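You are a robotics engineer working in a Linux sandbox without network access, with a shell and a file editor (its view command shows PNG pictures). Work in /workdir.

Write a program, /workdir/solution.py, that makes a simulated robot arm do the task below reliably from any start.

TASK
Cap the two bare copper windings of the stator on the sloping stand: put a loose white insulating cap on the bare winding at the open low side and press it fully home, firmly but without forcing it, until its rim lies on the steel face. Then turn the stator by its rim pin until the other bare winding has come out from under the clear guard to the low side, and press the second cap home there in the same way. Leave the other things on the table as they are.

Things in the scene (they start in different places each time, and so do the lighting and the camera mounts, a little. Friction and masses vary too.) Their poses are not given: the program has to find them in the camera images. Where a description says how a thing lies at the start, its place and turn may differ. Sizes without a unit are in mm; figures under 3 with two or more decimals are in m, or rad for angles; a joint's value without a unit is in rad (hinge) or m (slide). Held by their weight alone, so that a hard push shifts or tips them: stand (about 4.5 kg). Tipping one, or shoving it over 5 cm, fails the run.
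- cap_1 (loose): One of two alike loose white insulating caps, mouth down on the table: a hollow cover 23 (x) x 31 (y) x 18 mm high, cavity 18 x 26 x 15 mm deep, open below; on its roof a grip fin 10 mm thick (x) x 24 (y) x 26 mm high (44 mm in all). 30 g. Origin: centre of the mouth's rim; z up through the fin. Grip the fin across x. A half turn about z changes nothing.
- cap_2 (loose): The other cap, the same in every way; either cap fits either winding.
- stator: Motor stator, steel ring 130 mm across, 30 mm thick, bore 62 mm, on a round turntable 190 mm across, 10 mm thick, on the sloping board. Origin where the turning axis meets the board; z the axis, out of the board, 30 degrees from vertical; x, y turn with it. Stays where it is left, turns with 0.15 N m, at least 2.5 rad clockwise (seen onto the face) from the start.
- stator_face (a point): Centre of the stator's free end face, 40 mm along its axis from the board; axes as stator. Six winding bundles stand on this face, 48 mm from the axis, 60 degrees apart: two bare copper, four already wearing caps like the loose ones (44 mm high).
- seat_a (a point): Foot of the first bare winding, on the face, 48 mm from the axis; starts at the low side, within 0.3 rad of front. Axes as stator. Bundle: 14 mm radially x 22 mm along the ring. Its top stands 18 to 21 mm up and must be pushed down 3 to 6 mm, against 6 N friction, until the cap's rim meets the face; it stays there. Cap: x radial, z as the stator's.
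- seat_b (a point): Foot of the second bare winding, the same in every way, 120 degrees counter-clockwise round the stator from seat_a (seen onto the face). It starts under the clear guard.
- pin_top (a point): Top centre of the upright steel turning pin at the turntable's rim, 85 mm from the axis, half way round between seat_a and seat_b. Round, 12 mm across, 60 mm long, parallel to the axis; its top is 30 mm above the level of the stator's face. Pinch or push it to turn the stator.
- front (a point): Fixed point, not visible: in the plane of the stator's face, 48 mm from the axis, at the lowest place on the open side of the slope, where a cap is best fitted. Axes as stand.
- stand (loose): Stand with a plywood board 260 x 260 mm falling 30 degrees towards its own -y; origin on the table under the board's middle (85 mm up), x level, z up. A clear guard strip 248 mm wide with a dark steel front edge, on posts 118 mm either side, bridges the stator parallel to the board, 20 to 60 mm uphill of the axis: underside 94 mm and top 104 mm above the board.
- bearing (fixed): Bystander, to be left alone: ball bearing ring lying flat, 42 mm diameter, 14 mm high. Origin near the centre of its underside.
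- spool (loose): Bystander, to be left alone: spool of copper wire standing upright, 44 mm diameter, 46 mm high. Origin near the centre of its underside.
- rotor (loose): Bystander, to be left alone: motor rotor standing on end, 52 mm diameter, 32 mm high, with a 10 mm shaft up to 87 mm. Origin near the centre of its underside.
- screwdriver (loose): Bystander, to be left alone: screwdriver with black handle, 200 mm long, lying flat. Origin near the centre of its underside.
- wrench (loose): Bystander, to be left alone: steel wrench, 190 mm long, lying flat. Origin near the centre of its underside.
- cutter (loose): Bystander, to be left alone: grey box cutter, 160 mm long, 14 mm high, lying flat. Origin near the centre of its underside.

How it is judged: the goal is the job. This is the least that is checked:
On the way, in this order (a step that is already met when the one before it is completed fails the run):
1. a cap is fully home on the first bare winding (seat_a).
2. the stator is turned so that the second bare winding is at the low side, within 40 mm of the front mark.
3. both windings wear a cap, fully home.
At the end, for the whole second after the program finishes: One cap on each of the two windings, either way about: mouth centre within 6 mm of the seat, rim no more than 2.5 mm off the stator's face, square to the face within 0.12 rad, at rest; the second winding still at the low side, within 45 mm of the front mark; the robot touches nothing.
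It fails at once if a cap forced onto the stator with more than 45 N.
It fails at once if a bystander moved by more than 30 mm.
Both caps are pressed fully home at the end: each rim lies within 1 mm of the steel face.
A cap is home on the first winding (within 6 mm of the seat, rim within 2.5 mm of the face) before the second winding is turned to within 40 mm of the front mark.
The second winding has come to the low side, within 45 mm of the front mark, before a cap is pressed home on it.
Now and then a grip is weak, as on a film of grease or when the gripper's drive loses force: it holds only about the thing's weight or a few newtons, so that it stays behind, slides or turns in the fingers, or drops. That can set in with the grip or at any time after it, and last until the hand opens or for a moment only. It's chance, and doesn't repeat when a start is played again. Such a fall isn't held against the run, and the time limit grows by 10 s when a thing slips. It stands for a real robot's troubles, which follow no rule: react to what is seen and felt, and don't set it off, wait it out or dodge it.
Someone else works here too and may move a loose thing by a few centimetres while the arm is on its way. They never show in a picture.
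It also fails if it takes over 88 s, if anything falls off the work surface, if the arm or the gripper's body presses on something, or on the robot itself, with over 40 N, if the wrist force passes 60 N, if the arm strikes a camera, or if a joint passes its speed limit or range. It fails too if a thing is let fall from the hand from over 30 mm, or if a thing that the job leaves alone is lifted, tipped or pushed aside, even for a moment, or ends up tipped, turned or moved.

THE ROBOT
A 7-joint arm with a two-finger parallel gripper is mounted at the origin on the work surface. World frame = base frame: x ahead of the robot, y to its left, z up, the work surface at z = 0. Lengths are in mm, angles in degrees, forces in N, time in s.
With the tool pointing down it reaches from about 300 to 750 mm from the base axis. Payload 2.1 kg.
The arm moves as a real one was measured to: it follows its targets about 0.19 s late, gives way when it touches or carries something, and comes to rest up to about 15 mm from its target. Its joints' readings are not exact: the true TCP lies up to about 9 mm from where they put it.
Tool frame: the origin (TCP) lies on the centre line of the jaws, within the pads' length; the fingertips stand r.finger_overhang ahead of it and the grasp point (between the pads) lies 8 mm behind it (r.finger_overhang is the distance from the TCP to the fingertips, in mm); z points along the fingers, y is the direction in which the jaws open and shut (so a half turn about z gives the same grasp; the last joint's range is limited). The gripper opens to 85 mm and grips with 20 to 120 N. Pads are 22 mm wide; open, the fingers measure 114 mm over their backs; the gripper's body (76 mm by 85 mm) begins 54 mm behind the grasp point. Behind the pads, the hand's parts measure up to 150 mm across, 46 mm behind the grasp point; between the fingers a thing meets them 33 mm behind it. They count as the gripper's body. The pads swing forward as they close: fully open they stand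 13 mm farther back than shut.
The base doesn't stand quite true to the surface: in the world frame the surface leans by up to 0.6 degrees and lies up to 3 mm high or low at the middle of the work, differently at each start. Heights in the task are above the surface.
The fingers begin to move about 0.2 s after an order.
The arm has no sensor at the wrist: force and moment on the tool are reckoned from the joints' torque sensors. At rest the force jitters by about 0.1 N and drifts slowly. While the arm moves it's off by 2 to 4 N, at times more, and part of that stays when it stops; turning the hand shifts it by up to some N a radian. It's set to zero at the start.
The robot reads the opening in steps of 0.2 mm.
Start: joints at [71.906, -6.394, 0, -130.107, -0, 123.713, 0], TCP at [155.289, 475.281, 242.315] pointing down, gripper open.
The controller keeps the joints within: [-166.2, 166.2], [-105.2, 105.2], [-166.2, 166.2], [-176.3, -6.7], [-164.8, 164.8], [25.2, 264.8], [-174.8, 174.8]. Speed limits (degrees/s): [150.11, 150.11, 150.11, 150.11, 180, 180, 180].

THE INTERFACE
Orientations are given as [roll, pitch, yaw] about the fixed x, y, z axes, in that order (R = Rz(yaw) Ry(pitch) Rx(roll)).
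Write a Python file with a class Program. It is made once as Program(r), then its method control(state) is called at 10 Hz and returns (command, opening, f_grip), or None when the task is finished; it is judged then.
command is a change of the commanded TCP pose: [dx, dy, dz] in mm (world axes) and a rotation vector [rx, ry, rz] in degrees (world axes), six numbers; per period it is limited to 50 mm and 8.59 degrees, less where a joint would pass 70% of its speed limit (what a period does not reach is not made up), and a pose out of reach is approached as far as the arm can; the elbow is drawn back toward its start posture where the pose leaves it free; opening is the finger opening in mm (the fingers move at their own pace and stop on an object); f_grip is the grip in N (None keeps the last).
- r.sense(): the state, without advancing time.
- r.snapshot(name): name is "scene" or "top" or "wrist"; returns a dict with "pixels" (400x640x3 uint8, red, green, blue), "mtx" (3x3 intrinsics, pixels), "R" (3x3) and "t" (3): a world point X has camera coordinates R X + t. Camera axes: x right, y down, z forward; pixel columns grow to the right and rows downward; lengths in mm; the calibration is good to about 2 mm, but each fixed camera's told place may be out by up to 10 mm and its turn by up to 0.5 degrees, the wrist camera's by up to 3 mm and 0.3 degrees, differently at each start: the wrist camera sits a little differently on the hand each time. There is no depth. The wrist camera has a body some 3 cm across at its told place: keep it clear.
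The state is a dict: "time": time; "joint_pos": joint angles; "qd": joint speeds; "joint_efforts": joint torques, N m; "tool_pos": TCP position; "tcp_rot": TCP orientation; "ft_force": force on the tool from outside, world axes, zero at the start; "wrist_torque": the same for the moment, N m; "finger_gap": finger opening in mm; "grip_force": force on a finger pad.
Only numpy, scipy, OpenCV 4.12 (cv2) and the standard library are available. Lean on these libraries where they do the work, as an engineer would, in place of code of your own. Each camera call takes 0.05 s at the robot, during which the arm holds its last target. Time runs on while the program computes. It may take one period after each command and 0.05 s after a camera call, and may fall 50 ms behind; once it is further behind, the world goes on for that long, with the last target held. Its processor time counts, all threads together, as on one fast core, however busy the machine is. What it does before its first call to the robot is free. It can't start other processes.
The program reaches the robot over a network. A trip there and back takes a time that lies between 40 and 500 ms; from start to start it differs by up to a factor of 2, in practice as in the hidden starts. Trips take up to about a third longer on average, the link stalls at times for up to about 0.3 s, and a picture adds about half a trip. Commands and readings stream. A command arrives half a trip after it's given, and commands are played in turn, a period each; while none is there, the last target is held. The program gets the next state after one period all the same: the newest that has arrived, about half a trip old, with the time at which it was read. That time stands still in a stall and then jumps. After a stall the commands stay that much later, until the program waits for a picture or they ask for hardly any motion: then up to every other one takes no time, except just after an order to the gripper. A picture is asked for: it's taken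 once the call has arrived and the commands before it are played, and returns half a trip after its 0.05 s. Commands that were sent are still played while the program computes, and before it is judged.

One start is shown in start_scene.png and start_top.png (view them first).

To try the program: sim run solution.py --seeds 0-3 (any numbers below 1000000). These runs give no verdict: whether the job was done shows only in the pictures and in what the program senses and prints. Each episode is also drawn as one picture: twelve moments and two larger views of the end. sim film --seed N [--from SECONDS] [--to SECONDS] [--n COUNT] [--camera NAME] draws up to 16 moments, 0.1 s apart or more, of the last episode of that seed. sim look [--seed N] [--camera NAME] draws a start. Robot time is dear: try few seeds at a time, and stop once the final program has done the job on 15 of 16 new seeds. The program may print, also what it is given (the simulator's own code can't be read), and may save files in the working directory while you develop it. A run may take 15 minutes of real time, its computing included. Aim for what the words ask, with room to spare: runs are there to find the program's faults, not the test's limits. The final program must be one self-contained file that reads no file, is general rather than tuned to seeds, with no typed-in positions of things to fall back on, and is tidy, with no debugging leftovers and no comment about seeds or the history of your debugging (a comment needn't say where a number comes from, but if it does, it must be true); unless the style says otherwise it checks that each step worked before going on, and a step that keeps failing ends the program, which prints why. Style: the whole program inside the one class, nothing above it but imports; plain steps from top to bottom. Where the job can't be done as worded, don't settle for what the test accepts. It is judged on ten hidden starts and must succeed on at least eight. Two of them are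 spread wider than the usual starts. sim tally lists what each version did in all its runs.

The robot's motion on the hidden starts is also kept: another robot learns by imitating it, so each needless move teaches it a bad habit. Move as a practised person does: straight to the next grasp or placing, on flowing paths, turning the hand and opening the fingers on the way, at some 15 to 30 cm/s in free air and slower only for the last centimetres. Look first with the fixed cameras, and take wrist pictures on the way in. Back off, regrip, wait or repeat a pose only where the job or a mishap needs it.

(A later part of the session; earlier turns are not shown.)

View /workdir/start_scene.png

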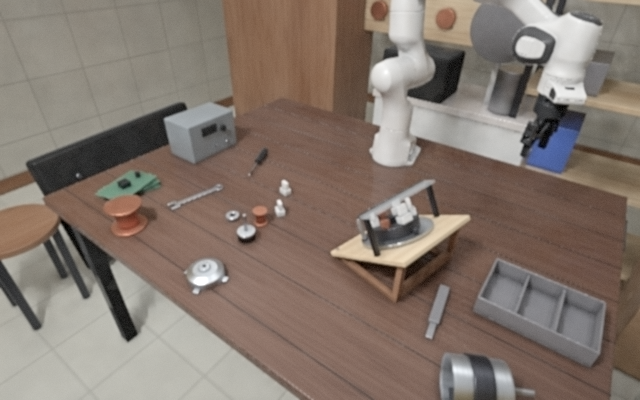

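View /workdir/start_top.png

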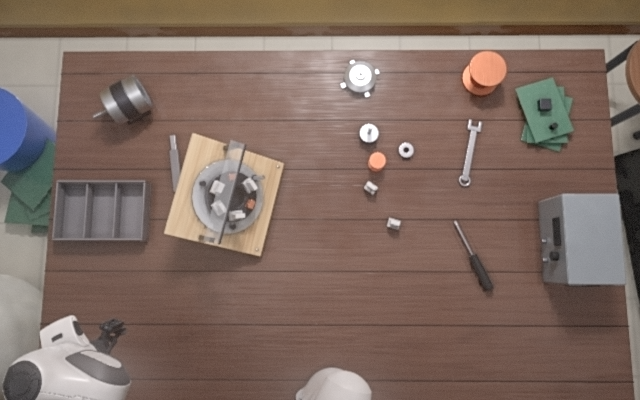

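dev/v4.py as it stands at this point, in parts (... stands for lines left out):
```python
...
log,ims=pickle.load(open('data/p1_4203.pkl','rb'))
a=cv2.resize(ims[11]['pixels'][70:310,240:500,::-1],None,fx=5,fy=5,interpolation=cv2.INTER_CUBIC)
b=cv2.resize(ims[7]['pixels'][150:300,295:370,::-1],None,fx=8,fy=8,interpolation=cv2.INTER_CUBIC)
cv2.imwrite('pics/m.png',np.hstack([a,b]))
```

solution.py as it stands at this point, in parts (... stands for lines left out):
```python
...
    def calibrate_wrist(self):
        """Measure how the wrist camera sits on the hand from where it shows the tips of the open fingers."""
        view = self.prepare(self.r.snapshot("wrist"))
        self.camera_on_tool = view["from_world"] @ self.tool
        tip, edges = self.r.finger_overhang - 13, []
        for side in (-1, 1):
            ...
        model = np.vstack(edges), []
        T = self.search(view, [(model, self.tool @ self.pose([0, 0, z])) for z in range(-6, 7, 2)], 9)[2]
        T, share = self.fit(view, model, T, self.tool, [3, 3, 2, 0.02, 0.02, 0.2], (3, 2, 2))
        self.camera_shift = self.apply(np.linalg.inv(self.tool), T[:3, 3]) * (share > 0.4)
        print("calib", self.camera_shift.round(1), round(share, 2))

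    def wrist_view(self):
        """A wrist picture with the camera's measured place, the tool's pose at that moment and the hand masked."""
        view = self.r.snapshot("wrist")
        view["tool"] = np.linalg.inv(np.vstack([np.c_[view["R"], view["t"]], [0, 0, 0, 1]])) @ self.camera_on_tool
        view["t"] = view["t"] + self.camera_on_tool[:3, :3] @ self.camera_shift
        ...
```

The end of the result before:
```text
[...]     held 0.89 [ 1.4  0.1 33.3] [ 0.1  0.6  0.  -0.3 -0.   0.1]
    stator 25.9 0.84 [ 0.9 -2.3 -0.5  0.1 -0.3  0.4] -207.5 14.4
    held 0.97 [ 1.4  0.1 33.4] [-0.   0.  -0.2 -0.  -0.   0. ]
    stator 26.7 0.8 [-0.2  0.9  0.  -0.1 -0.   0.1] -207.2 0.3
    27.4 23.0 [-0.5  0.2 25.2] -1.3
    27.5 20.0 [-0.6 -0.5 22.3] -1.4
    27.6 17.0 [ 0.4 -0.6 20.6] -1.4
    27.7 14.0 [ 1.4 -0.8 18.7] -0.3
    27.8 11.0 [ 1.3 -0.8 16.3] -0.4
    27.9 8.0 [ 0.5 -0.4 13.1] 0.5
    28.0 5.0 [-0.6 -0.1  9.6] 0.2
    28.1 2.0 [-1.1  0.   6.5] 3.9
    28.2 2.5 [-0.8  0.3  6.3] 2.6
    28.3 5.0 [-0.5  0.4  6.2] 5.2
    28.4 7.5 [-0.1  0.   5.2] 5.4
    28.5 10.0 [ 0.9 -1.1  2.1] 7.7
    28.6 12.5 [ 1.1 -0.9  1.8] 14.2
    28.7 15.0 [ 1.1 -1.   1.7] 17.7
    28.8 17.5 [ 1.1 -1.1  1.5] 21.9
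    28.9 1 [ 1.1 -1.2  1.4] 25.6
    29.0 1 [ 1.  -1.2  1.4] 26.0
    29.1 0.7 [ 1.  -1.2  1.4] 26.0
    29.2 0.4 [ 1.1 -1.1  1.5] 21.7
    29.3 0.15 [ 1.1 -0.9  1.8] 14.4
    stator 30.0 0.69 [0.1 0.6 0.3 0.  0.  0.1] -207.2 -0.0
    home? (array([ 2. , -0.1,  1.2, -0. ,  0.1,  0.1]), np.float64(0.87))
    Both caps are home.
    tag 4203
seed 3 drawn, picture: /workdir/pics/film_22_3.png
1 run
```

View /workdir/pics/film_22_3.png

```bash
cd /workdir; cat > dev/show.py <<'E'
import pickle,cv2,numpy as np,sys
sys.path.insert(0,'.');import solution
np.set_printoptions(precision=1,suppress=True,linewidth=200)
s=solution.Program(None)
log,ims=pickle.load(open('data/r_%s.pkl'%sys.argv[1],'rb'));out=[]
sel=[int(a) for a in sys.argv[2:]]
for i,im in enumerate(ims):
    if im['name']!='wrist' or i<2 or (sel and i not in sel): continue
    k=im['know'];tool=np.linalg.inv(np.vstack([np.c_[im['R'],im['t']],[0,0,0,1]]))@k['camera_on_tool']
    im['t']=im['t']+k['camera_on_tool'][:3,:3]@k['camera_shift'];s.prepare(im)
    z=3 if sel else 1.5
    I=cv2.resize(im['pixels'][40:320,170:490,::-1],None,fx=z,fy=z,interpolation=cv2.INTER_CUBIC)
    it=[(s.stand_model(k['angle'],k['capped']),k['board'],(0,255,0))]
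    if k['held'] is not None and im['gap']<13: it.append((s.cap_model(),tool@k['held'],(255,0,0)))
    for m,T,c in it:
        for u in s.seen_edges(im,m,T)[1]: cv2.circle(I,tuple(int(a) for a in (u-[170,40]+.5)*z),1,c,-1)
    cv2.putText(I,'%d t=%.1f'%(i,im['time']),(5,20),0,.6,(0,255,255),2);out.append(I)
n=2 if sel else 4
while len(out)%n: out.append(out[0]*0)
cv2.imwrite('pics/m.png',np.vstack([np.hstack(out[i:i+n]) for i in range(0,len(out),n)]))
E
cat > dev/trace.py <<'E'
import pickle,numpy as np,sys
from scipy.spatial.transform import Rotation as Ro
np.set_printoptions(precision=1,suppress=True,linewidth=200)
log,ims=pickle.load(open('data/r_%s.pkl'%sys.argv[1],'rb'));a,b=map(float,sys.argv[2:4]);k=int(sys.argv[4]) if len(sys.argv)>4 else 1
for (st,cp,cR,o,aim,ic),pl in list(zip(log[1:],log))[::k]:
    if a<=st['time']<=b: print('%.2f'%st['time'],st['tool_pos'],'v%3d'%(np.linalg.norm(st['tool_pos']-pl[0]['tool_pos'])/max(.01,st['time']-pl[0]['time'])),'e',st['tool_pos']-aim[:3,3],'c',cp-aim[:3,3],'F',st['ft_force'],int(o),'%.1f %.0f'%(st['finger_gap'],st['grip_force']),'q7 %d'%st['joint_pos'][6])
E
python3 dev/show.py 4203; python3 dev/trace.py 4203 0 21
```

View /workdir/pics/m.png

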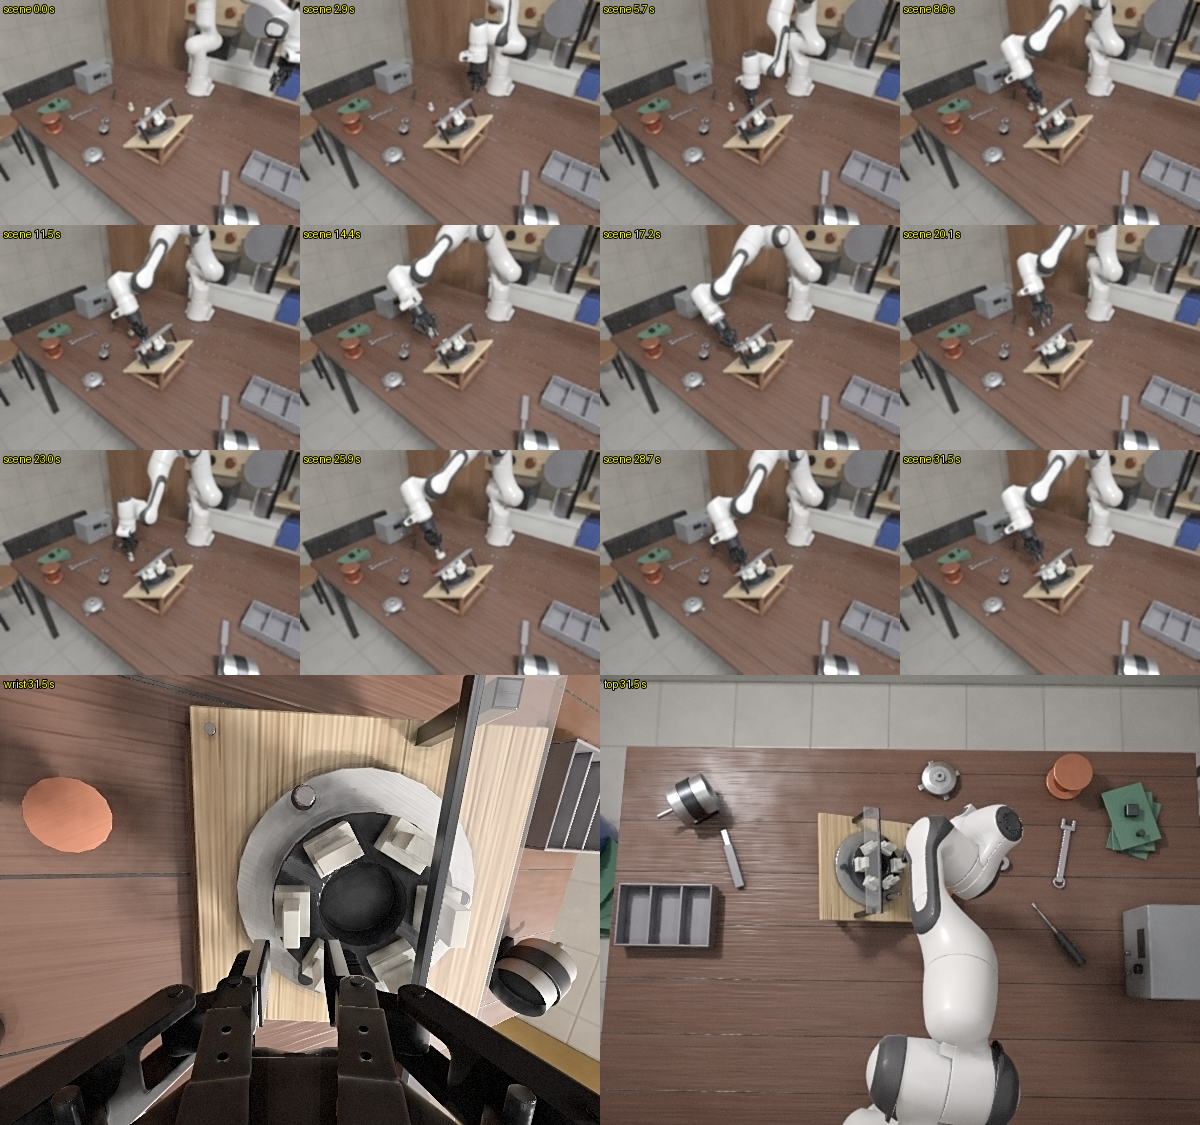

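```text
0.45 [155.2 475.  241.2] v  0 e [-4.5  9.3  1.2] c [ 3.3 -2.5 -0.3] F [-0.2  0.1  0. ] 26 85.5 0 q7 0
0.55 [155.3 474.7 240.9] v  3 e [-9.5 19.6  2.2] c [ 4.1 -2.8 -0.3] F [-0.1  0.1  0.5] 26 85.5 0 q7 0
0.65 [156.7 473.  239.3] v 27 e [-15.2  32.8   2.5] c [ 4.3 -2.9 -0.3] F [-0.8 -0.2 -0.5] 26 78.9 0 q7 0
0.75 [160.4 468.6 236.6] v 63 e [-20.5  47.1   2.1] c [ 4.2 -2.9 -0.3] F [-0.4  0.7 -1.7] 26 65.0 0 q7 1
0.85 [165.9 460.3 233.8] v104 e [-24.3  58.3   1.7] c [ 4.2 -3.  -0.3] F [-1.2  0.4 -1.8] 26 50.3 0 q7 3
0.95 [173.7 447.7 231.5] v150 e [-26.1  65.6   1.9] c [ 4.1 -3.1 -0.4] F [-0.3  0.9 -1.2] 26 34.8 0 q7 5
1.05 [183.4 431.  229.5] v193 e [-26.1  69.2   2.5] c [ 4.  -3.2 -0.4] F [-0.3  0.3 -1.7] 26 26.1 0 q7 7
1.15 [194.  411.6 227.8] v221 e [-25.4  70.3   3.3] c [ 3.8 -3.3 -0.5] F [-0.3 -0.3 -1.4] 26 26.1 0 q7 10
1.25 [204.4 390.8 226. ] v232 e [-25.   70.3   4.2] c [ 3.7 -3.4 -0.6] F [-1.1 -0.2 -1.5] 26 26.1 0 q7 12
1.35 [214.3 369.6 224.1] v235 e [-25.1  70.1   4.9] c [ 3.5 -3.4 -0.7] F [-0.2 -1.  -0.6] 26 26.1 0 q7 14
1.45 [223.9 348.2 221.9] v235 e [-25.7  70.    5.3] c [ 3.3 -3.5 -0.8] F [-0.2 -0.4 -0.9] 26 26.1 0 q7 16
1.55 [233.5 326.8 219.4] v235 e [-26.5  70.    5.5] c [ 3.  -3.5 -1. ] F [-0.4 -0.4 -1.3] 26 26.1 0 q7 18
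1.65 [243.1 305.3 216.7] v237 e [-27.3  70.1   5.6] c [ 2.8 -3.5 -1.1] F [-0.6  0.1 -1.7] 26 26.1 0 q7 19
1.75 [252.9 283.6 214.1] v239 e [-28.   70.2   5.7] c [ 2.5 -3.5 -1.2] F [-0.  -0.7 -0.4] 26 26.1 0 q7 21
1.85 [262.7 261.7 211.4] v241 e [-28.7  70.4   5.8] c [ 2.2 -3.5 -1.3] F [ 0.8 -1.  -1.1] 26 26.1 0 q7 22
1.95 [272.6 239.6 208.8] v243 e [-29.4  70.4   5.9] c [ 1.9 -3.5 -1.4] F [ 0.2 -1.9 -1.1] 26 26.1 0 q7 22
2.05 [282.6 217.5 206.1] v244 e [-30.1  70.2   6.2] c [ 1.6 -3.4 -1.5] F [-0.4 -1.4 -2. ] 26 26.1 0 q7 23
2.15 [292.5 195.2 203.5] v244 e [-30.6  69.7   6.5] c [ 1.3 -3.3 -1.6] F [-0.1 -1.2 -0.5] 26 26.1 0 q7 23
2.25 [302.4 173.  200.9] v244 e [-31.  69.   7.] c [ 1.  -3.2 -1.6] F [-0.1 -1.2 -1.2] 26 26.1 0 q7 23
2.35 [312.2 150.9 198.2] v242 e [-31.4  68.3   7.5] c [ 1.5 -3.  -3.1] F [-0.1 -0.3 -1.4] 26 26.1 0 q7 23
2.45 [321.7 129.2 195.7] v238 e [-32.   67.7   8.4] c [ 2.1 -3.  -4.5] F [ 0.2 -0.8 -2.3] 26 26.1 0 q7 23
2.55 [330.6 107.9 193.9] v232 e [-33.2  67.1  10.1] c [ 4.  -3.1 -4.6] F [-0.3 -1.3 -0.6] 26 26.1 0 q7 24
2.65 [339.2  87.  191.2] v227 e [-34.5  66.8  11.1] c [ 5.2 -3.3 -3.6] F [-0.7 -1.8 -1.3] 26 26.1 0 q7 24
2.75 [347.1  66.6 186.6] v223 e [-36.3  66.7  10.5] c [ 6.2 -3.7 -2.7] F [-0.  -1.3 -1.2] 26 26.1 0 q7 24
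2.85 [356.1  46.7 182.3] v223 e [-36.9  66.7  10.4] c [ 5.8 -3.2 -2.7] F [ 0.1 -0.8 -0.7] 26 26.1 0 q7 25
2.95 [366.6  26.4 178.9] v231 e [-35.8  66.   11.8] c [ 5.5 -2.3 -2.7] F [-0.5 -1.  -1.6] 26 26.1 0 q7 26
3.04 [376.6   7.2 176.2] v238 e [-34.9  65.9  14.5] c [ 5.3 -1.6 -2.7] F [-0.4 -1.2  0.1] 26 26.1 0 q7 26
3.15 [387.5 -15.5 172.3] v234 e [-32.2  60.4  16.4] c [ 5.2 -1.9 -2.8] F [-0.5 -1.2 -0.3] 26 26.1 0 q7 27
3.25 [396.6 -34.7 168.1] v216 e [-29.8  54.9  18.3] c [ 5.1 -2.3 -2.9] F [-0.5 -2.6 -1.6] 26 26.1 0 q7 28
3.35 [405.4 -53.  163.2] v208 e [-26.   47.   20.2] c [ 5.  -2.7 -3. ] F [-0.3 -1.3 -1.7] 26 26.1 0 q7 29
3.45 [413.5 -70.4 157.6] v200 e [-20.4  34.9  24.1] c [ 5.1 -2.2 -3.1] F [ 0.  -1.7 -0.9] 26 26.1 0 q7 30
3.55 [420.6 -85.5 151.2] v178 e [-11.2  15.6  28.7] c [ 3.8 -0.9 -3.9] F [-1.6 -1.  -0.7] 26 26.1 0 q7 31
3.77 [ 429.8 -105.7  134.2] v128 e [ 0.2 -8.7 22.8] c [ 2.2  0.5 -4.5] F [ 0.1 -1.6 -1.5] 26 26.1 0 q7 32
3.87 [ 431.  -107.5  127.9] v 66 e [  3.6 -14.7  27.4] c [ 1.2  2.9 -4.9] F [-1.3 -2.3 -1.4] 26 26.1 0 q7 32
3.97 [ 431.8 -104.9  121.4] v 70 e [  6.6 -16.2  31.9] c [ 0.6  1.7 -4.6] F [ 0.1 -1.3 -0.3] 26 26.1 0 q7 33
4.07 [431.  -99.2 112.5] v106 e [  7.8 -14.2  33. ] c [ 0.3  1.8 -4.4] F [-0.8 -2.6  0.3] 26 26.1 0 q7 33
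4.17 [428.4 -92.4 101.6] v131 e [  6.5 -10.   28.8] c [-0.1  1.6 -4.3] F [ 0.3 -1.5 -0.5] 26 26.1 0 q7 34
4.27 [425.  -87.   90.1] v130 e [ 3.1 -4.8 24.3] c [-0.2  0.8 -4.2] F [ 0.  -1.9 -1.3] 26 26.1 0 q7 34
4.48 [419.3 -81.1  70.6] v 97 e [-2.6  1.  11.8] c [ 1.8 -0.6 -3.7] F [-0.7 -1.9 -0.3] 26 26.1 0 q7 35
4.58 [418.9 -80.9  66.9] v 37 e [-3.1  1.  15. ] c [ 3.6 -1.4 -3.4] F [-0.9 -2.4 -0.1] 26 26.1 0 q7 35
4.68 [419.8 -81.   64. ] v 30 e [-2.2  0.7 19.1] c [ 5.1 -2.  -3.2] F [-1.3 -1.8 -0.9] 26 26.1 0 q7 35
4.78 [420.7 -81.3  59.8] v 42 e [-1.4  0.2 21.8] c [ 5.9 -2.3 -3.1] F [-1.2 -1.9 -0.1] 26 26.1 0 q7 34
4.88 [421.  -81.6  53.9] v 58 e [-1.  -0.3 22.1] c [ 5.9 -2.4 -3.1] F [-0.8 -1.8 -0.2] 26 26.1 0 q7 33
4.98 [420.8 -81.9  47. ] v 69 e [-1.3 -0.6 17.8] c [ 6.1 -2.4 -3.2] F [-1.7 -1.9 -1.7] 26 26.1 0 q7 33
5.08 [420.4 -81.9  39.7] v 72 e [-1.7 -0.6 10.6] c [ 5.6 -1.8 -1.9] F [ 0.6 -2.2 -0.4] 26 26.1 0 q7 32
5.18 [420.2 -81.9  33. ] v 66 e [-1.9 -0.6  3.9] c [ 4.8 -0.8  1.6] F [-0.2 -1.7 -2. ] 26 26.1 0 q7 32
5.28 [419.9 -82.   28.2] v 48 e [-2.2 -0.7 -0.9] c [4.  0.2 5.4] F [-0.6 -1.3 -1.7] 26 26.1 0 q7 31
5.38 [420.9 -82.   26.6] v 18 e [-1.2 -0.7 -2.5] c [2.  1.  7.8] F [-0.5 -2.4 -1.1] 26 26.1 0 q7 31
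5.48 [423.1 -82.   27.5] v 23 e [ 1.  -0.7 -1.6] c [-0.2  1.5  8. ] F [-0.5 -2.4 -0.7] 26 26.1 0 q7 31
5.58 [425.  -81.8  28.4] v 20 e [ 2.9 -0.5 -0.7] c [-2.1  1.7  7.8] F [ 0.1 -1.7 -1.3] 26 26.1 0 q7 31
5.68 [425.5 -81.4  29. ] v  8 e [ 3.4 -0.1 -0.1] c [-2.7  1.5  7.6] F [-0.2 -2.1 -1.5] 26 26.1 0 q7 31
5.78 [425.9 -81.4  29.5] v  6 e [ 3.8 -0.1  0.4] c [-3.3  1.4  7.2] F [ 0.4 -2.1 -1.2] 26 26.1 0 q7 31
5.88 [425.7 -81.5  29.8] v  3 e [ 3.7 -0.2  0.7] c [-3.8  1.3  6.8] F [ 0.3 -2.1 -1.7] 26 26.1 0 q7 31
5.98 [424.9 -81.5  29.7] v  8 e [ 2.9 -0.2  0.6] c [-4.   1.2  6.5] F [ 0.4 -1.9 -1.3] 26 26.1 0 q7 31
6.08 [423.8 -81.4  29.4] v 11 e [ 1.8 -0.1  0.3] c [-4.   1.   6.2] F [ 0.3 -1.  -1.5] 0 26.1 0 q7 31
6.18 [422.8 -81.2  29.2] v 11 e [0.7 0.1 0.1] c [-3.7  0.8  6. ] F [ 0.4 -1.  -0.8] 0 26.1 0 q7 32
6.28 [421.9 -81.   29. ] v  8 e [-0.1  0.3 -0.1] c [-3.1  0.5  5.9] F [ 0.5 -1.8 -0.3] 0 26.1 0 q7 32
6.38 [421.3 -80.9  28.9] v  6 e [-0.7  0.5 -0.2] c [-2.1  0.2  5.6] F [ 0.6 -1.5 -0.7] 0 18.8 0 q7 32
6.48 [421.3 -80.9  29.3] v  4 e [-0.8  0.4 -6.9] c [-3.5  0.6  6.4] F [ 0.3 -1.6 -0.7] 0 8.9 52 q7 32
6.58 [421.3 -80.9  29.7] v  3 e [ -1.4   0.3 -17.6] c [-4.2  0.4  7.3] F [-0.  -1.2 -0.4] 0 8.9 52 q7 32
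6.67 [421.3 -81.   29.8] v  1 e [ -3.2  -0.3 -34.5] c [-4.5  1.1  7.5] F [-0.1 -1.3 -0.5] 0 8.9 52 q7 32
6.78 [422.4 -81.3  32.5] v 26 e [ -6.5  -1.6 -53.5] c [-2.7  0.6  7.2] F [-0.5 -1.9 -2.1] 0 8.9 52 q7 32
6.88 [421.9 -80.6  39.3] v 68 e [-15.4  -2.9 -70.2] c [-1.   0.2  7. ] F [-0.6 -1.7 -3.3] 0 8.9 52 q7 33
6.98 [423.1 -79.2  52.6] v134 e [-25.7  -4.2 -77.7] c [0.4 0.2 6.9] F [-0.2 -2.4 -2.6] 0 8.9 52 q7 32
7.08 [428.1 -78.9  72.7] v206 e [-34.8  -7.3 -75.4] c [0.2 0.4 6.9] F [-1.  -2.1 -2.7] 0 8.9 52 q7 31
7.18 [436.6 -78.5  97.3] v260 e [-42.9 -10.8 -65.5] c [0.6 0.4 4.9] F [-1.1 -1.2 -1.8] 0 8.9 52 q7 28
7.28 [447.4 -76.8 122.6] v275 e [-50.7 -13.5 -52.1] c [1.2 0.4 2.9] F [-1.  -2.7 -1.9] 0 8.9 52 q7 23
7.32 [451.3 -75.9 130.5] v265 e [-66.6 -17.4 -53.7] c [2.  0.9 1.1] F [-1.3 -2.1 -1.4] 0 8.9 52 q7 22
7.48 [472.7 -68.9 163. ] v237 e [-64.7 -15.6 -29.3] c [1.9 0.8 1.1] F [-1.5 -2.4 -2.5] 0 8.9 52 q7 13
7.58 [485.9 -64.2 176.3] v209 e [-69.6 -16.7 -22.2] c [1.8 0.3 1.1] F [-0.7 -3.2 -1.2] 0 8.9 52 q7 9
7.68 [503.4 -58.7 187.5] v199 e [-66.8 -17.  -14.1] c [1.8 0.5 1. ] F [-1.5 -1.3 -1.7] 0 8.9 52 q7 5
7.78 [521.3 -53.8 195. ] v199 e [-60.3 -18.   -6.5] c [2.  1.2 0.9] F [-1.2 -1.9 -1.9] 0 8.9 52 q7 0
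7.88 [539.3 -48.9 200.1] v193 e [-49.5 -19.6   3.1] c [2.  1.3 0.9] F [-0.3 -2.  -1.8] 0 8.9 52 q7 -3
7.98 [555.8 -43.8 202.4] v174 e [-34.8 -20.3  13.4] c [ 4.1  0.2 -0.4] F [-1.1 -1.8 -1.5] 0 8.9 52 q7 -7
8.08 [569.7 -38.3 201.3] v150 e [-20.6 -18.3  22.2] c [ 4.4 -0.4 -2.4] F [-0.3 -2.3 -1. ] 0 8.9 52 q7 -11
8.31 [588.7 -28.  185.4] v119 e [ -1.3 -11.4  16. ] c [ 3.6 -0.6 -4.1] F [ 0.3 -2.4 -1.3] 0 8.9 52 q7 -15
8.41 [590.  -25.1 179. ] v 71 e [  0.4 -11.8  18.5] c [ 2.   1.3 -4.4] F [ 0.8 -2.8 -1.5] 0 8.9 52 q7 -16
8.51 [590.3 -22.4 173.9] v 58 e [  0.8 -10.9  18.7] c [ 1.4  0.5 -4.2] F [-0.5 -1.8 -2. ] 0 8.9 52 q7 -16
8.61 [591.3 -19.7 167.1] v 74 e [  2.1 -11.5  16.9] c [ 0.9  0.8 -3.8] F [ 0.6 -1.9 -1.6] 0 8.9 52 q7 -17
8.82 [588.7 -11.8 150.7] v 84 e [-0.2 -6.8  5.5] c [ 0.5  0.6 -3.3] F [ 0.  -1.3 -2.4] 0 8.9 52 q7 -18
8.93 [588.  -10.5 147.6] v 34 e [-0.8 -7.8  6. ] c [ 1.1  2.3 -2.7] F [-0.2 -1.8 -1.8] 0 8.9 52 q7 -18
9.03 [587.9  -9.3 145.5] v 24 e [-0.9 -6.6  3.9] c [0.6 1.8 2. ] F [ 0.3 -1.8 -1.4] 0 8.9 52 q7 -18
9.12 [587.7  -6.7 142.9] v 36 e [-1.1 -4.   1.3] c [1.  1.8 4.3] F [-0.  -2.4 -0.7] 0 8.9 52 q7 -18
9.22 [587.   -3.  140.6] v 44 e [-1.8 -0.3 -1. ] c [1.5 1.1 6.2] F [-0.9 -1.9 -1.6] 0 8.9 52 q7 -18
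9.32 [587.   -0.7 140.5] v 23 e [-1.8  2.  -1.1] c [2.  0.2 6.1] F [-0.9 -1.6 -1.6] 0 8.9 52 q7 -18
9.43 [587.5  -0.1 141.1] v  9 e [-1.3  2.6 -0.5] c [ 2.5 -0.5  5.6] F [-0.8 -2.1 -2.2] 0 8.9 52 q7 -18
9.53 [588.9  -0.5 142.4] v 19 e [0.1 2.2 0.8] c [ 2.5 -1.2  4.7] F [-0.5 -1.6 -1.5] 0 8.9 52 q7 -18
9.62 [590.1  -1.4 143.6] v 18 e [1.2 1.3 2. ] c [ 1.9 -1.7  3.1] F [-0.3 -1.5 -1.8] 0 8.9 52 q7 -18
9.72 [590.4  -2.3 144. ] v 10 e [1.6 0.4 2.4] c [ 1.5 -2.1  1.2] F [-0.  -1.6 -1.6] 0 8.9 52 q7 -18
9.82 [590.2  -3.  143.9] v  7 e [ 1.4 -0.3  2.3] c [ 1.5 -2.5 -0.6] F [-0.1 -1.4 -1.8] 0 8.9 52 q7 -18
9.93 [590.   -3.4 143.6] v  5 e [ 1.2 -0.7  2. ] c [ 0.7 -2.4 -1.5] F [-0.1 -1.4 -1.4] 0 8.9 52 q7 -18
10.03 [589.7  -3.6 143.1] v  6 e [ 0.9 -2.3  4.1] c [ 0.2 -2.  -1.6] F [ 0.1 -0.9 -1.2] 0 8.9 52 q7 -18
10.12 [589.5  -3.6 142.3] v  7 e [ 0.7 -3.8  6. ] c [ 0.3 -1.5 -1.6] F [ 0.1 -1.  -1.2] 0 8.9 52 q7 -18
10.22 [589.2  -3.3 141.3] v 11 e [ 0.5 -4.9  7.5] c [ 0.3 -1.2 -1.5] F [ 0.1 -2.  -1.2] 0 8.9 52 q7 -18
10.32 [588.6  -2.3 139.3] v 22 e [-0.1 -5.4  8.2] c [ 0.4 -1.1 -1.5] F [-0.3 -1.9 -1.6] 0 8.9 52 q7 -18
10.43 [588.   -0.8 136.7] v 30 e [-0.6 -5.4  8.2] c [ 0.4 -1.  -1.5] F [-1.  -1.6 -1.9] 0 8.9 52 q7 -18
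10.53 [587.6   0.9 133.8] v 34 e [-1.  -5.1  7.9] c [ 0.4 -0.8 -1.5] F [-0.5 -1.5 -1.1] 0 8.9 52 q7 -18
10.62 [587.4   2.6 130.9] v 33 e [-1.1 -4.9  7.6] c [ 0.5 -0.5 -1.5] F [ 0.1 -2.1 -1.5] 0 8.9 52 q7 -18
10.72 [587.4   4.2 128.1] v 31 e [-1.1 -4.8  7.5] c [ 0.6 -0.2 -1.5] F [ 0.3 -2.2 -1.8] 0 8.9 52 q7 -18
10.82 [587.3   5.6 125.4] v 30 e [-1.2 -3.4  4.7] c [-2.3  2.  -7.7] F [-0.4 -1.4 -0.6] 0 8.9 52 q7 -18
10.92 [587.3   6.9 123.1] v 28 e [-1.2 -2.   2.5] c [ -5.2   4.2 -14. ] F [-1.7 -3.4  4.1] 0 8.9 53 q7 -18
11.03 [587.3   7.1 122.8] v  2 e [-1.2 -1.9  2.2] c [ -7.8   7.1 -20.2] F [-0.4 -3.5  3.7] 0 8.9 52 q7 -18
11.12 [587.2   7.3 122.4] v  4 e [-1.3 -1.6  1.8] c [-10.4  10.1 -26.4] F [ 0.6 -3.9  4.7] 0 8.9 52 q7 -18
11.22 [587.1   8.5 120.3] v 24 e [-1.4 -0.4 -0.3] c [-13.1  13.  -32.6] F [ 1.1 -5.   5.3] 0 8.9 53 q7 -18
11.32 [587.2   9.2 118.9] v 16 e [-1.3  0.3 -1.7] c [-15.7  16.  -38.7] F [-0.7 -6.6  9.3] 0 8.9 53 q7 -18
11.43 [587.2   9.3 118.8] v  1 e [-1.3  0.4 -1.9] c [-18.3  19.  -44.9] F [-0.8 -8.4 13.7] 0 8.9 54 q7 -18
11.53 [587.1   9.3 118.6] v  1 e [-1.4  0.4 -2. ] c [-18.3  19.  -44.9] F [-1.  -9.6 17.2] 0 8.9 55 q7 -18
11.62 [587.    9.4 118.5] v  1 e [-1.5  0.5 -2.1] c [-18.4  19.  -44.9] F [ -1.6 -10.7  20.9] 0 8.9 55 q7 -18
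11.72 [587.    9.4 118.5] v  0 e [-1.5  0.5 -2.2] c [-12.9  12.8 -31.9] F [ -1.7 -11.1  21.4] 0 8.9 55 q7 -18
11.82 [587.    9.4 118.5] v  0 e [-1.5  0.5 -2.2] c [ -7.4   6.6 -18.9] F [ -1.7 -11.3  21.2] 0 8.9 55 q7 -18
11.93 [587.    9.3 118.6] v  1 e [-1.5  0.4 -2. ] c [-2.8  1.4 -8. ] F [-0.3 -8.8 16.1] 0 8.9 55 q7 -18
12.03 [587.2   9.1 118.8] v  3 e [-1.3  0.2 -1.9] c [-0.1 -1.7 -1.5] F [-0.4 -6.2 10.5] 26 8.9 54 q7 -18
12.12 [587.4   9.  119. ] v  3 e [-1.1  0.1 -1.7] c [-0.1 -1.7 -1.5] F [-0.8 -3.8  5. ] 26 8.9 53 q7 -18
12.22 [587.5   8.9 119.1] v  2 e [-1.  -0.  -1.5] c [-0.1 -1.7 -1.5] F [-1.4 -2.4  1.6] 26 8.9 52 q7 -18
12.32 [587.7   9.  119. ] v  2 e [-0.9  2.3 -5.6] c [-0.3 -1.   2.4] F [-0.3 -2.  -2.4] 26 15.9 0 q7 -18
12.43 [587.9   9.2 118.9] v  2 e [ -1.1   8.  -15.6] c [-0.9 -1.3  6.2] F [-0.5 -2.3 -1.6] 26 25.9 0 q7 -18
12.53 [587.9   9.2 118.9] v  0 e [ -1.7  15.8 -29.5] c [-1.4 -1.8  9.3] F [-0.8 -1.4 -2. ] 26 26.1 0 q7 -17
12.62 [588.9   7.5 120.1] v 23 e [ -1.1  20.5 -39.8] c [-1.5 -2.4  9.2] F [-0.3 -1.4 -3.3] 26 26.1 0 q7 -17
12.72 [590.7   3.4 126.6] v 78 e [ -0.9  19.2 -37.9] c [-1.6 -1.7  9.1] F [-0.4 -1.5 -3.2] 26 26.1 0 q7 -17
12.94 [594.2 -11.8 156.2] v154 e [  0.2   5.6 -10.5] c [-1.  -1.1  6.8] F [ 1.1 -2.1 -1.6] 26 26.1 0 q7 -17
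12.99 [594.5 -14.4 161.1] v111 e [-2.8  4.2 -7.2] c [0.3 0.3 4.5] F [-0.7 -1.4 -1.6] 26 26.1 0 q7 -17
13.14 [594.8 -17.6 168.3] v 52 e [-5.9  2.  -1.1] c [1.4 1.1 2.7] F [-0.6 -1.2 -1.8] 26 26.1 0 q7 -20
13.24 [595.3 -17.6 169.7] v 14 e [-9.   2.9 -0.4] c [1.8 1.9 2.5] F [-0.3 -2.  -2.3] 26 26.1 0 q7 -25
13.34 [596.  -17.7 170.3] v  9 e [-12.1   3.4  -0.3] c [1.7 1.8 2.3] F [-0.7 -1.2 -2.4] 26 26.1 0 q7 -31
13.44 [597.8 -18.9 170. ] v 21 e [-14.4   2.9  -0.9] c [1.7 1.7 2.1] F [-1.1 -0.7 -1.2] 26 26.1 0 q7 -38
13.54 [600.6 -20.4 169.3] v 32 e [-15.9   2.   -1.7] c [1.7 1.6 2. ] F [-0.5 -0.5 -1.4] 26 26.1 0 q7 -45
13.64 [604.  -21.8 168.6] v 37 e [-17.1   1.1  -2.3] c [1.2 0.5 1.7] F [ 0.2 -0.8 -0.8] 26 26.1 0 q7 -53
13.74 [607.9 -22.6 168.4] v 39 e [-18.    0.8  -2.3] c [ 0.8 -0.5  1.4] F [-1.8 -1.5 -0.4] 26 26.1 0 q7 -60
13.84 [612.2 -22.6 168.7] v 43 e [-18.6   1.1  -1.7] c [ 0.3 -1.4  1.1] F [-0.4 -1.3 -1.5] 26 26.1 0 q7 -67
13.94 [617.1 -22.1 169.4] v 49 e [-18.4   1.9  -0.3] c [ 0.3 -1.5  0.9] F [-0.9 -0.3 -1. ] 26 26.1 0 q7 -74
14.04 [621.7 -22.1 169.7] v 46 e [-18.1   1.9   0.9] c [ 0.2 -1.6  0.8] F [-1.3 -0.6 -1. ] 26 26.1 0 q7 -81
14.14 [626.3 -22.4 169.6] v 45 e [-17.7   1.4   1.9] c [ 0.1 -1.7  0.7] F [-1.7 -0.8 -0.4] 26 26.1 0 q7 -88
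14.24 [630.8 -22.4 169.2] v 45 e [-17.    1.1   2.9] c [ 0.  -1.9  0.6] F [-1.3 -0.8 -1.3] 26 26.1 0 q7 -95
14.34 [635.  -22.4 168.2] v 43 e [-16.4   0.5   3.8] c [-0.1 -2.   0.5] F [-0.3 -0.4 -0.4] 26 26.1 0 q7 -101
14.44 [639.  -22.5 166.7] v 42 e [-15.8  -0.4   4.7] c [-0.1 -2.1  0.5] F [-1.4 -0.4 -1.1] 26 26.1 0 q7 -108
14.54 [642.8 -22.4 165. ] v 41 e [-14.8  -1.5   5.7] c [-0.2 -2.3  0.4] F [-1.7 -0.3 -0.8] 26 26.1 0 q7 -115
14.64 [646.4 -22.  163. ] v 41 e [-13.3  -2.6   6.7] c [-0.3 -2.4  0.3] F [-2.3 -0.8 -1.1] 26 26.1 0 q7 -121
14.74 [649.7 -21.3 160.6] v 42 e [-11.5  -3.6   7.8] c [-0.2 -1.9  0.3] F [-1.9 -0.3 -0. ] 26 26.1 0 q7 -128
14.84 [652.9 -20.3 157.7] v 43 e [-9.4 -4.7  8.9] c [ 2.3 -0.8 -1. ] F [-0.8 -0.7 -0.1] 26 26.1 0 q7 -133
14.94 [655.5 -19.1 154.4] v 43 e [-7.  -6.2 10.5] c [ 3.8  1.2 -2.8] F [-0.9 -0.5 -0.3] 26 26.1 0 q7 -138
15.04 [658.  -17.6 150.9] v 46 e [-4.5 -7.4 13.3] c [ 4.6  2.5 -4.4] F [-1.6 -1.5 -0.9] 26 26.1 0 q7 -142
15.26 [658.6 -12.2 142.6] v 45 e [-4.  -4.9 11.5] c [ 3.9  3.1 -4.7] F [-0.8  0.2 -0.1] 26 26.1 0 q7 -147
15.36 [658.7 -11.  139.8] v 30 e [-3.8 -6.6 14.9] c [ 4.4  3.  -4.7] F [-1.  -1.   0.1] 26 26.1 0 q7 -148
15.46 [660.8  -9.9 136. ] v 43 e [-1.8 -8.6 17.4] c [ 4.5  3.1 -4.7] F [-0.5 -1.6 -0.5] 26 26.1 0 q7 -148
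15.56 [662.   -7.7 130.3] v 62 e [-0.5 -9.5 17.9] c [ 4.4  3.4 -4.5] F [-0.7 -1.8  0. ] 26 26.1 0 q7 -148
15.66 [662.5  -4.5 123.4] v 76 e [ 0.1 -9.3 16.7] c [ 4.3  3.8 -4.4] F [ 0.1 -0.7  0.7] 26 26.1 0 q7 -148
15.76 [662.7  -0.7 116.4] v 79 e [ 0.3 -6.9 12.2] c [ 4.1  3.6 -4.1] F [ 0.7 -0.8 -0.7] 26 26.1 0 q7 -148
15.86 [662.8   3.6 110. ] v 76 e [ 0.4 -2.6  5.9] c [1.6 2.4 0.5] F [-1.1 -0.8 -0.7] 26 26.1 0 q7 -149
15.96 [662.7   7.3 104.6] v 66 e [0.3 1.1 0.4] c [-0.4  1.2  5.4] F [-0.5 -1.   0.8] 0 26.1 0 q7 -149
16.06 [662.    9.6 101.3] v 40 e [-0.5  3.4 -2.8] c [-1.6 -0.1  9.8] F [-1.  -1.  -1.8] 0 26.1 0 q7 -149
16.16 [661.8   9.8 100.9] v  5 e [-0.6  3.6 -3.3] c [-1.3 -1.  10.7] F [-1.2 -1.2 -1.2] 0 26.1 0 q7 -149
16.26 [661.9   8.8 101.2] v 10 e [-0.5  2.6 -3. ] c [-1.4 -1.3 11.2] F [-1.6 -0.4 -0.4] 0 18.8 0 q7 -149
16.36 [662.3   8.  101.9] v 10 e [ 1.5  3.4 -1.5] c [-1.4 -2.   9.4] F [-0.5  0.5 -3.2] 0 10.8 26 q7 -149
16.46 [662.3   8.  101.9] v  0 e [ 4.5  6.  -0. ] c [ 0.1 -3.5  7.9] F [-1.1  0.5 -2.8] 0 10.8 26 q7 -149
16.56 [662.4   7.9 101.9] v  1 e [9.3 9.6 1.9] c [ 1.4 -5.   6.6] F [-2.8  1.3 -2. ] 0 10.8 26 q7 -149
16.66 [662.    7.6 101.7] v  5 e [15.6 13.7  4.1] c [ 1.3 -5.2  6.6] F [-1.   2.  -2.5] 0 10.8 26 q7 -149
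16.76 [660.    5.7 100.6] v 29 e [21.  15.7  5.1] c [ 1.3 -5.2  6.6] F [-2.8  2.8 -1.4] 0 10.8 26 q7 -148
16.86 [656.2   2.5  98.8] v 53 e [25.  15.8  5.1] c [ 1.3 -5.3  6.6] F [-2.8  3.3 -0.4] 0 10.8 26 q7 -145
16.96 [650.9  -1.2  96.8] v 67 e [28.  14.6  4.4] c [ 1.2 -5.5  6.6] F [-1.9  4.2  0.6] 0 10.8 26 q7 -142
17.06 [644.8  -4.9  94.8] v 74 e [30.2 12.7  3.3] c [ 1.1 -5.6  6.6] F [-1.1  3.1  0.3] 0 10.8 26 q7 -139
17.16 [637.9  -8.4  93. ] v 79 e [31.9 10.3  2. ] c [ 1.  -5.8  6.6] F [-1.4  2.3 -0.5] 0 10.8 26 q7 -135
17.26 [630.4 -11.4  91.5] v 82 e [33.1  7.5  0.5] c [ 0.8 -5.9  6.6] F [-1.2  2.3 -1. ] 0 10.8 26 q7 -131
17.36 [622.4 -13.9  90.3] v 84 e [33.7  4.6 -1.1] c [ 0.7 -6.1  6.6] F [-2.1  1.7 -0. ] 0 10.8 26 q7 -128
17.46 [614.2 -15.6  89.5] v 84 e [34.1  1.6 -2.6] c [ 0.9 -5.1  6.7] F [-0.7  1.1 -1.2] 0 10.8 26 q7 -124
17.56 [605.8 -16.7  89.1] v 85 e [34.  -1.4 -4.2] c [ 1.1 -3.9  6.7] F [-0.5  1.6 -1. ] 0 10.8 26 q7 -120
17.66 [597.2 -17.   89.2] v 86 e [33.4 -4.5 -5.8] c [ 1.4 -2.7  6.8] F [-0.2  0.5 -1.6] 0 10.8 26 q7 -116
17.76 [588.6 -16.6  89.7] v 86 e [32.5 -7.5 -7.3] c [ 1.3 -2.5  6.9] F [ 0.1  0.5 -1.9] 0 10.8 26 q7 -111
17.86 [580.1 -15.4  90.6] v 86 e [ 31.2 -10.4  -8.7] c [ 1.4 -1.8  7. ] F [-0.8  0.2 -2.4] 0 10.8 26 q7 -107
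17.96 [571.8 -13.6  91.9] v 85 e [ 29.7 -13.3 -10.1] c [ 1.3 -1.8  7.1] F [-1.3 -1.3 -0.9] 0 10.8 26 q7 -102
18.06 [563.7 -11.   93.7] v 87 e [ 27.  -15.2 -10.9] c [ 1.  -2.6  7. ] F [-0.8 -2.2 -2.7] 0 10.8 27 q7 -97
18.16 [555.8  -7.6  95.9] v 88 e [ 23.1 -15.9 -10.9] c [ 0.8 -3.2  7. ] F [-0.5 -2.9 -1.3] 0 10.8 27 q7 -92
18.26 [548.4  -3.5  98.5] v 88 e [ 18.5 -15.  -10.1] c [ 0.6 -3.8  6.9] F [-0.9 -2.9 -1.5] 0 10.8 27 q7 -87
18.36 [541.7   0.9 101.4] v 84 e [ 13.6 -12.7  -8.5] c [ 0.5 -3.9  7. ] F [-0.4 -1.9 -1.7] 0 10.8 27 q7 -82
18.46 [536.4   5.3 104.1] v 74 e [ 9.3 -9.7 -6.5] c [ 0.4 -4.   7. ] F [-0.4 -1.7 -3.1] 0 10.8 27 q7 -78
18.56 [532.4   9.  106.5] v 59 e [ 5.4 -6.  -4.2] c [ 0.1 -3.8  7.4] F [-0.2 -1.3 -2.7] 0 10.8 27 q7 -74
18.66 [529.8  11.8 108.2] v 41 e [ 2.8 -3.2 -2.5] c [-0.1 -3.4  7.8] F [ 0.1 -0.3 -3.1] 0 10.8 27 q7 -71
18.76 [528.2  13.7 109.4] v 27 e [ 1.2 -1.3 -1.3] c [-0.3 -2.9  8.2] F [ 0.5 -0.5 -3.6] 0 10.8 26 q7 -70
18.86 [527.5  14.7 109.9] v 13 e [ 0.4 -0.4 -0.7] c [-0.6 -2.5  8.6] F [ 1.5  0.3 -3.8] 26 10.8 26 q7 -69
18.96 [527.5  14.7 109.9] v  0 e [ 0.4 -0.4 -0.7] c [-0.7 -2.   9. ] F [ 0.3  0.2 -2.1] 26 10.8 27 q7 -69
19.06 [527.5  14.6 109.9] v  0 e [ 0.4 -0.4 -0.7] c [-0.9 -1.7  9.2] F [ 0.2  0.  -2.1] 26 10.8 27 q7 -69
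19.16 [527.5  14.4 110. ] v  2 e [ 0.4  1.5 -4.5] c [-0.2 -1.  11.1] F [ 0.8 -1.4 -1.8] 26 17.8 0 q7 -69
19.26 [527.9  12.5 110.8] v 21 e [  0.7   4.8 -13. ] c [ 1.2 -2.6 11.7] F [-0.2 -1.5 -0.2] 26 25.9 0 q7 -69
19.36 [528.4  10.6 112. ] v 23 e [  1.   10.3 -25.3] c [ 1.6 -4.4 11.7] F [-0.1 -1.4 -0.6] 26 26.1 0 q7 -69
19.46 [528.6   9.2 115. ] v 33 e [  1.1  16.  -35. ] c [ 1.4 -5.1 11.7] F [-0.  -0.7 -2.3] 26 26.1 0 q7 -69
19.55 [529.7   5.9 121.3] v 78 e [  4.6  20.7 -42.6] c [ 1.3 -5.1 11.5] F [ 0.2 -0.9 -2.2] 26 26.1 0 q7 -68
19.77 [534.1  -9.3 148.3] v139 e [ 13.   18.6 -26.8] c [ 0.8 -3.7 11. ] F [ 0.9 -2.6 -0.8] 26 26.1 0 q7 -66
19.88 [533.8 -13.  156.7] v 91 e [ 18.   31.2 -26.2] c [ 0.1 -5.  10.2] F [ 1.7 -0.7 -0.9] 26 26.1 0 q7 -66
19.98 [531.  -17.8 164.1] v 92 e [ 20.7  43.7 -23.4] c [-0.3 -4.9  9.6] F [ 0.6 -0.1 -1.3] 26 26.1 0 q7 -65
20.07 [527.2 -27.3 172.8] v134 e [ 22.7  52.  -17.2] c [-0.7 -4.9  9.2] F [ 0.3 -0.2 -2.6] 26 26.1 0 q7 -66
20.18 [522.7 -41.8 182. ] v177 e [24.1 56.  -9.3] c [-1.1 -4.9  8.9] F [ 0.2 -0.6 -0.3] 26 26.1 0 q7 -67
20.27 [517.2 -59.3 189.1] v196 e [24.9 57.7 -2.2] c [-1.5 -4.9  8.6] F [ 0.1 -0.1 -1.3] 26 26.1 0 q7 -69
20.37 [511.5 -76.3 193. ] v199 e [25.4 60.   2.5] c [-1.5 -4.9  7.8] F [ 0.9  0.8 -1.1] 26 26.1 0 q7 -71
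20.48 [504.4 -96.6 194.4] v198 e [24.4 58.1  6.2] c [ 0.2 -6.1  5.1] F [ 0.9 -0.5 -1.6] 26 26.1 0 q7 -75
20.57 [ 497.9 -115.4  193.7] v199 e [23.5 56.7  9.3] c [ 0.7 -6.9  0.9] F [ 0.6 -0.5 -0.8] 26 26.1 0 q7 -78
20.68 [ 490.4 -133.9  191.7] v200 e [21.3 54.4 13.4] c [ 1.1 -7.5 -3.1] F [-0.  -0.3 -0.4] 26 26.1 0 q7 -81
20.77 [ 483.4 -152.7  189.5] v201 e [18.6 49.  19.7] c [-0.4 -6.9 -3.9] F [-0.  -0.3 -1.1] 26 26.1 0 q7 -85
20.88 [ 478.9 -172.2  186.1] v202 e [17.3 39.2 27.1] c [-0.5 -6.7 -3.9] F [ 0.8  0.1 -0.2] 26 26.1 0 q7 -88
20.98 [ 473.9 -189.3  179.2] v191 e [14.1 27.5 33.2] c [-0.6 -6.5 -3.8] F [ 0.1 -0.5 -1.4] 26 26.1 0 q7 -92
```

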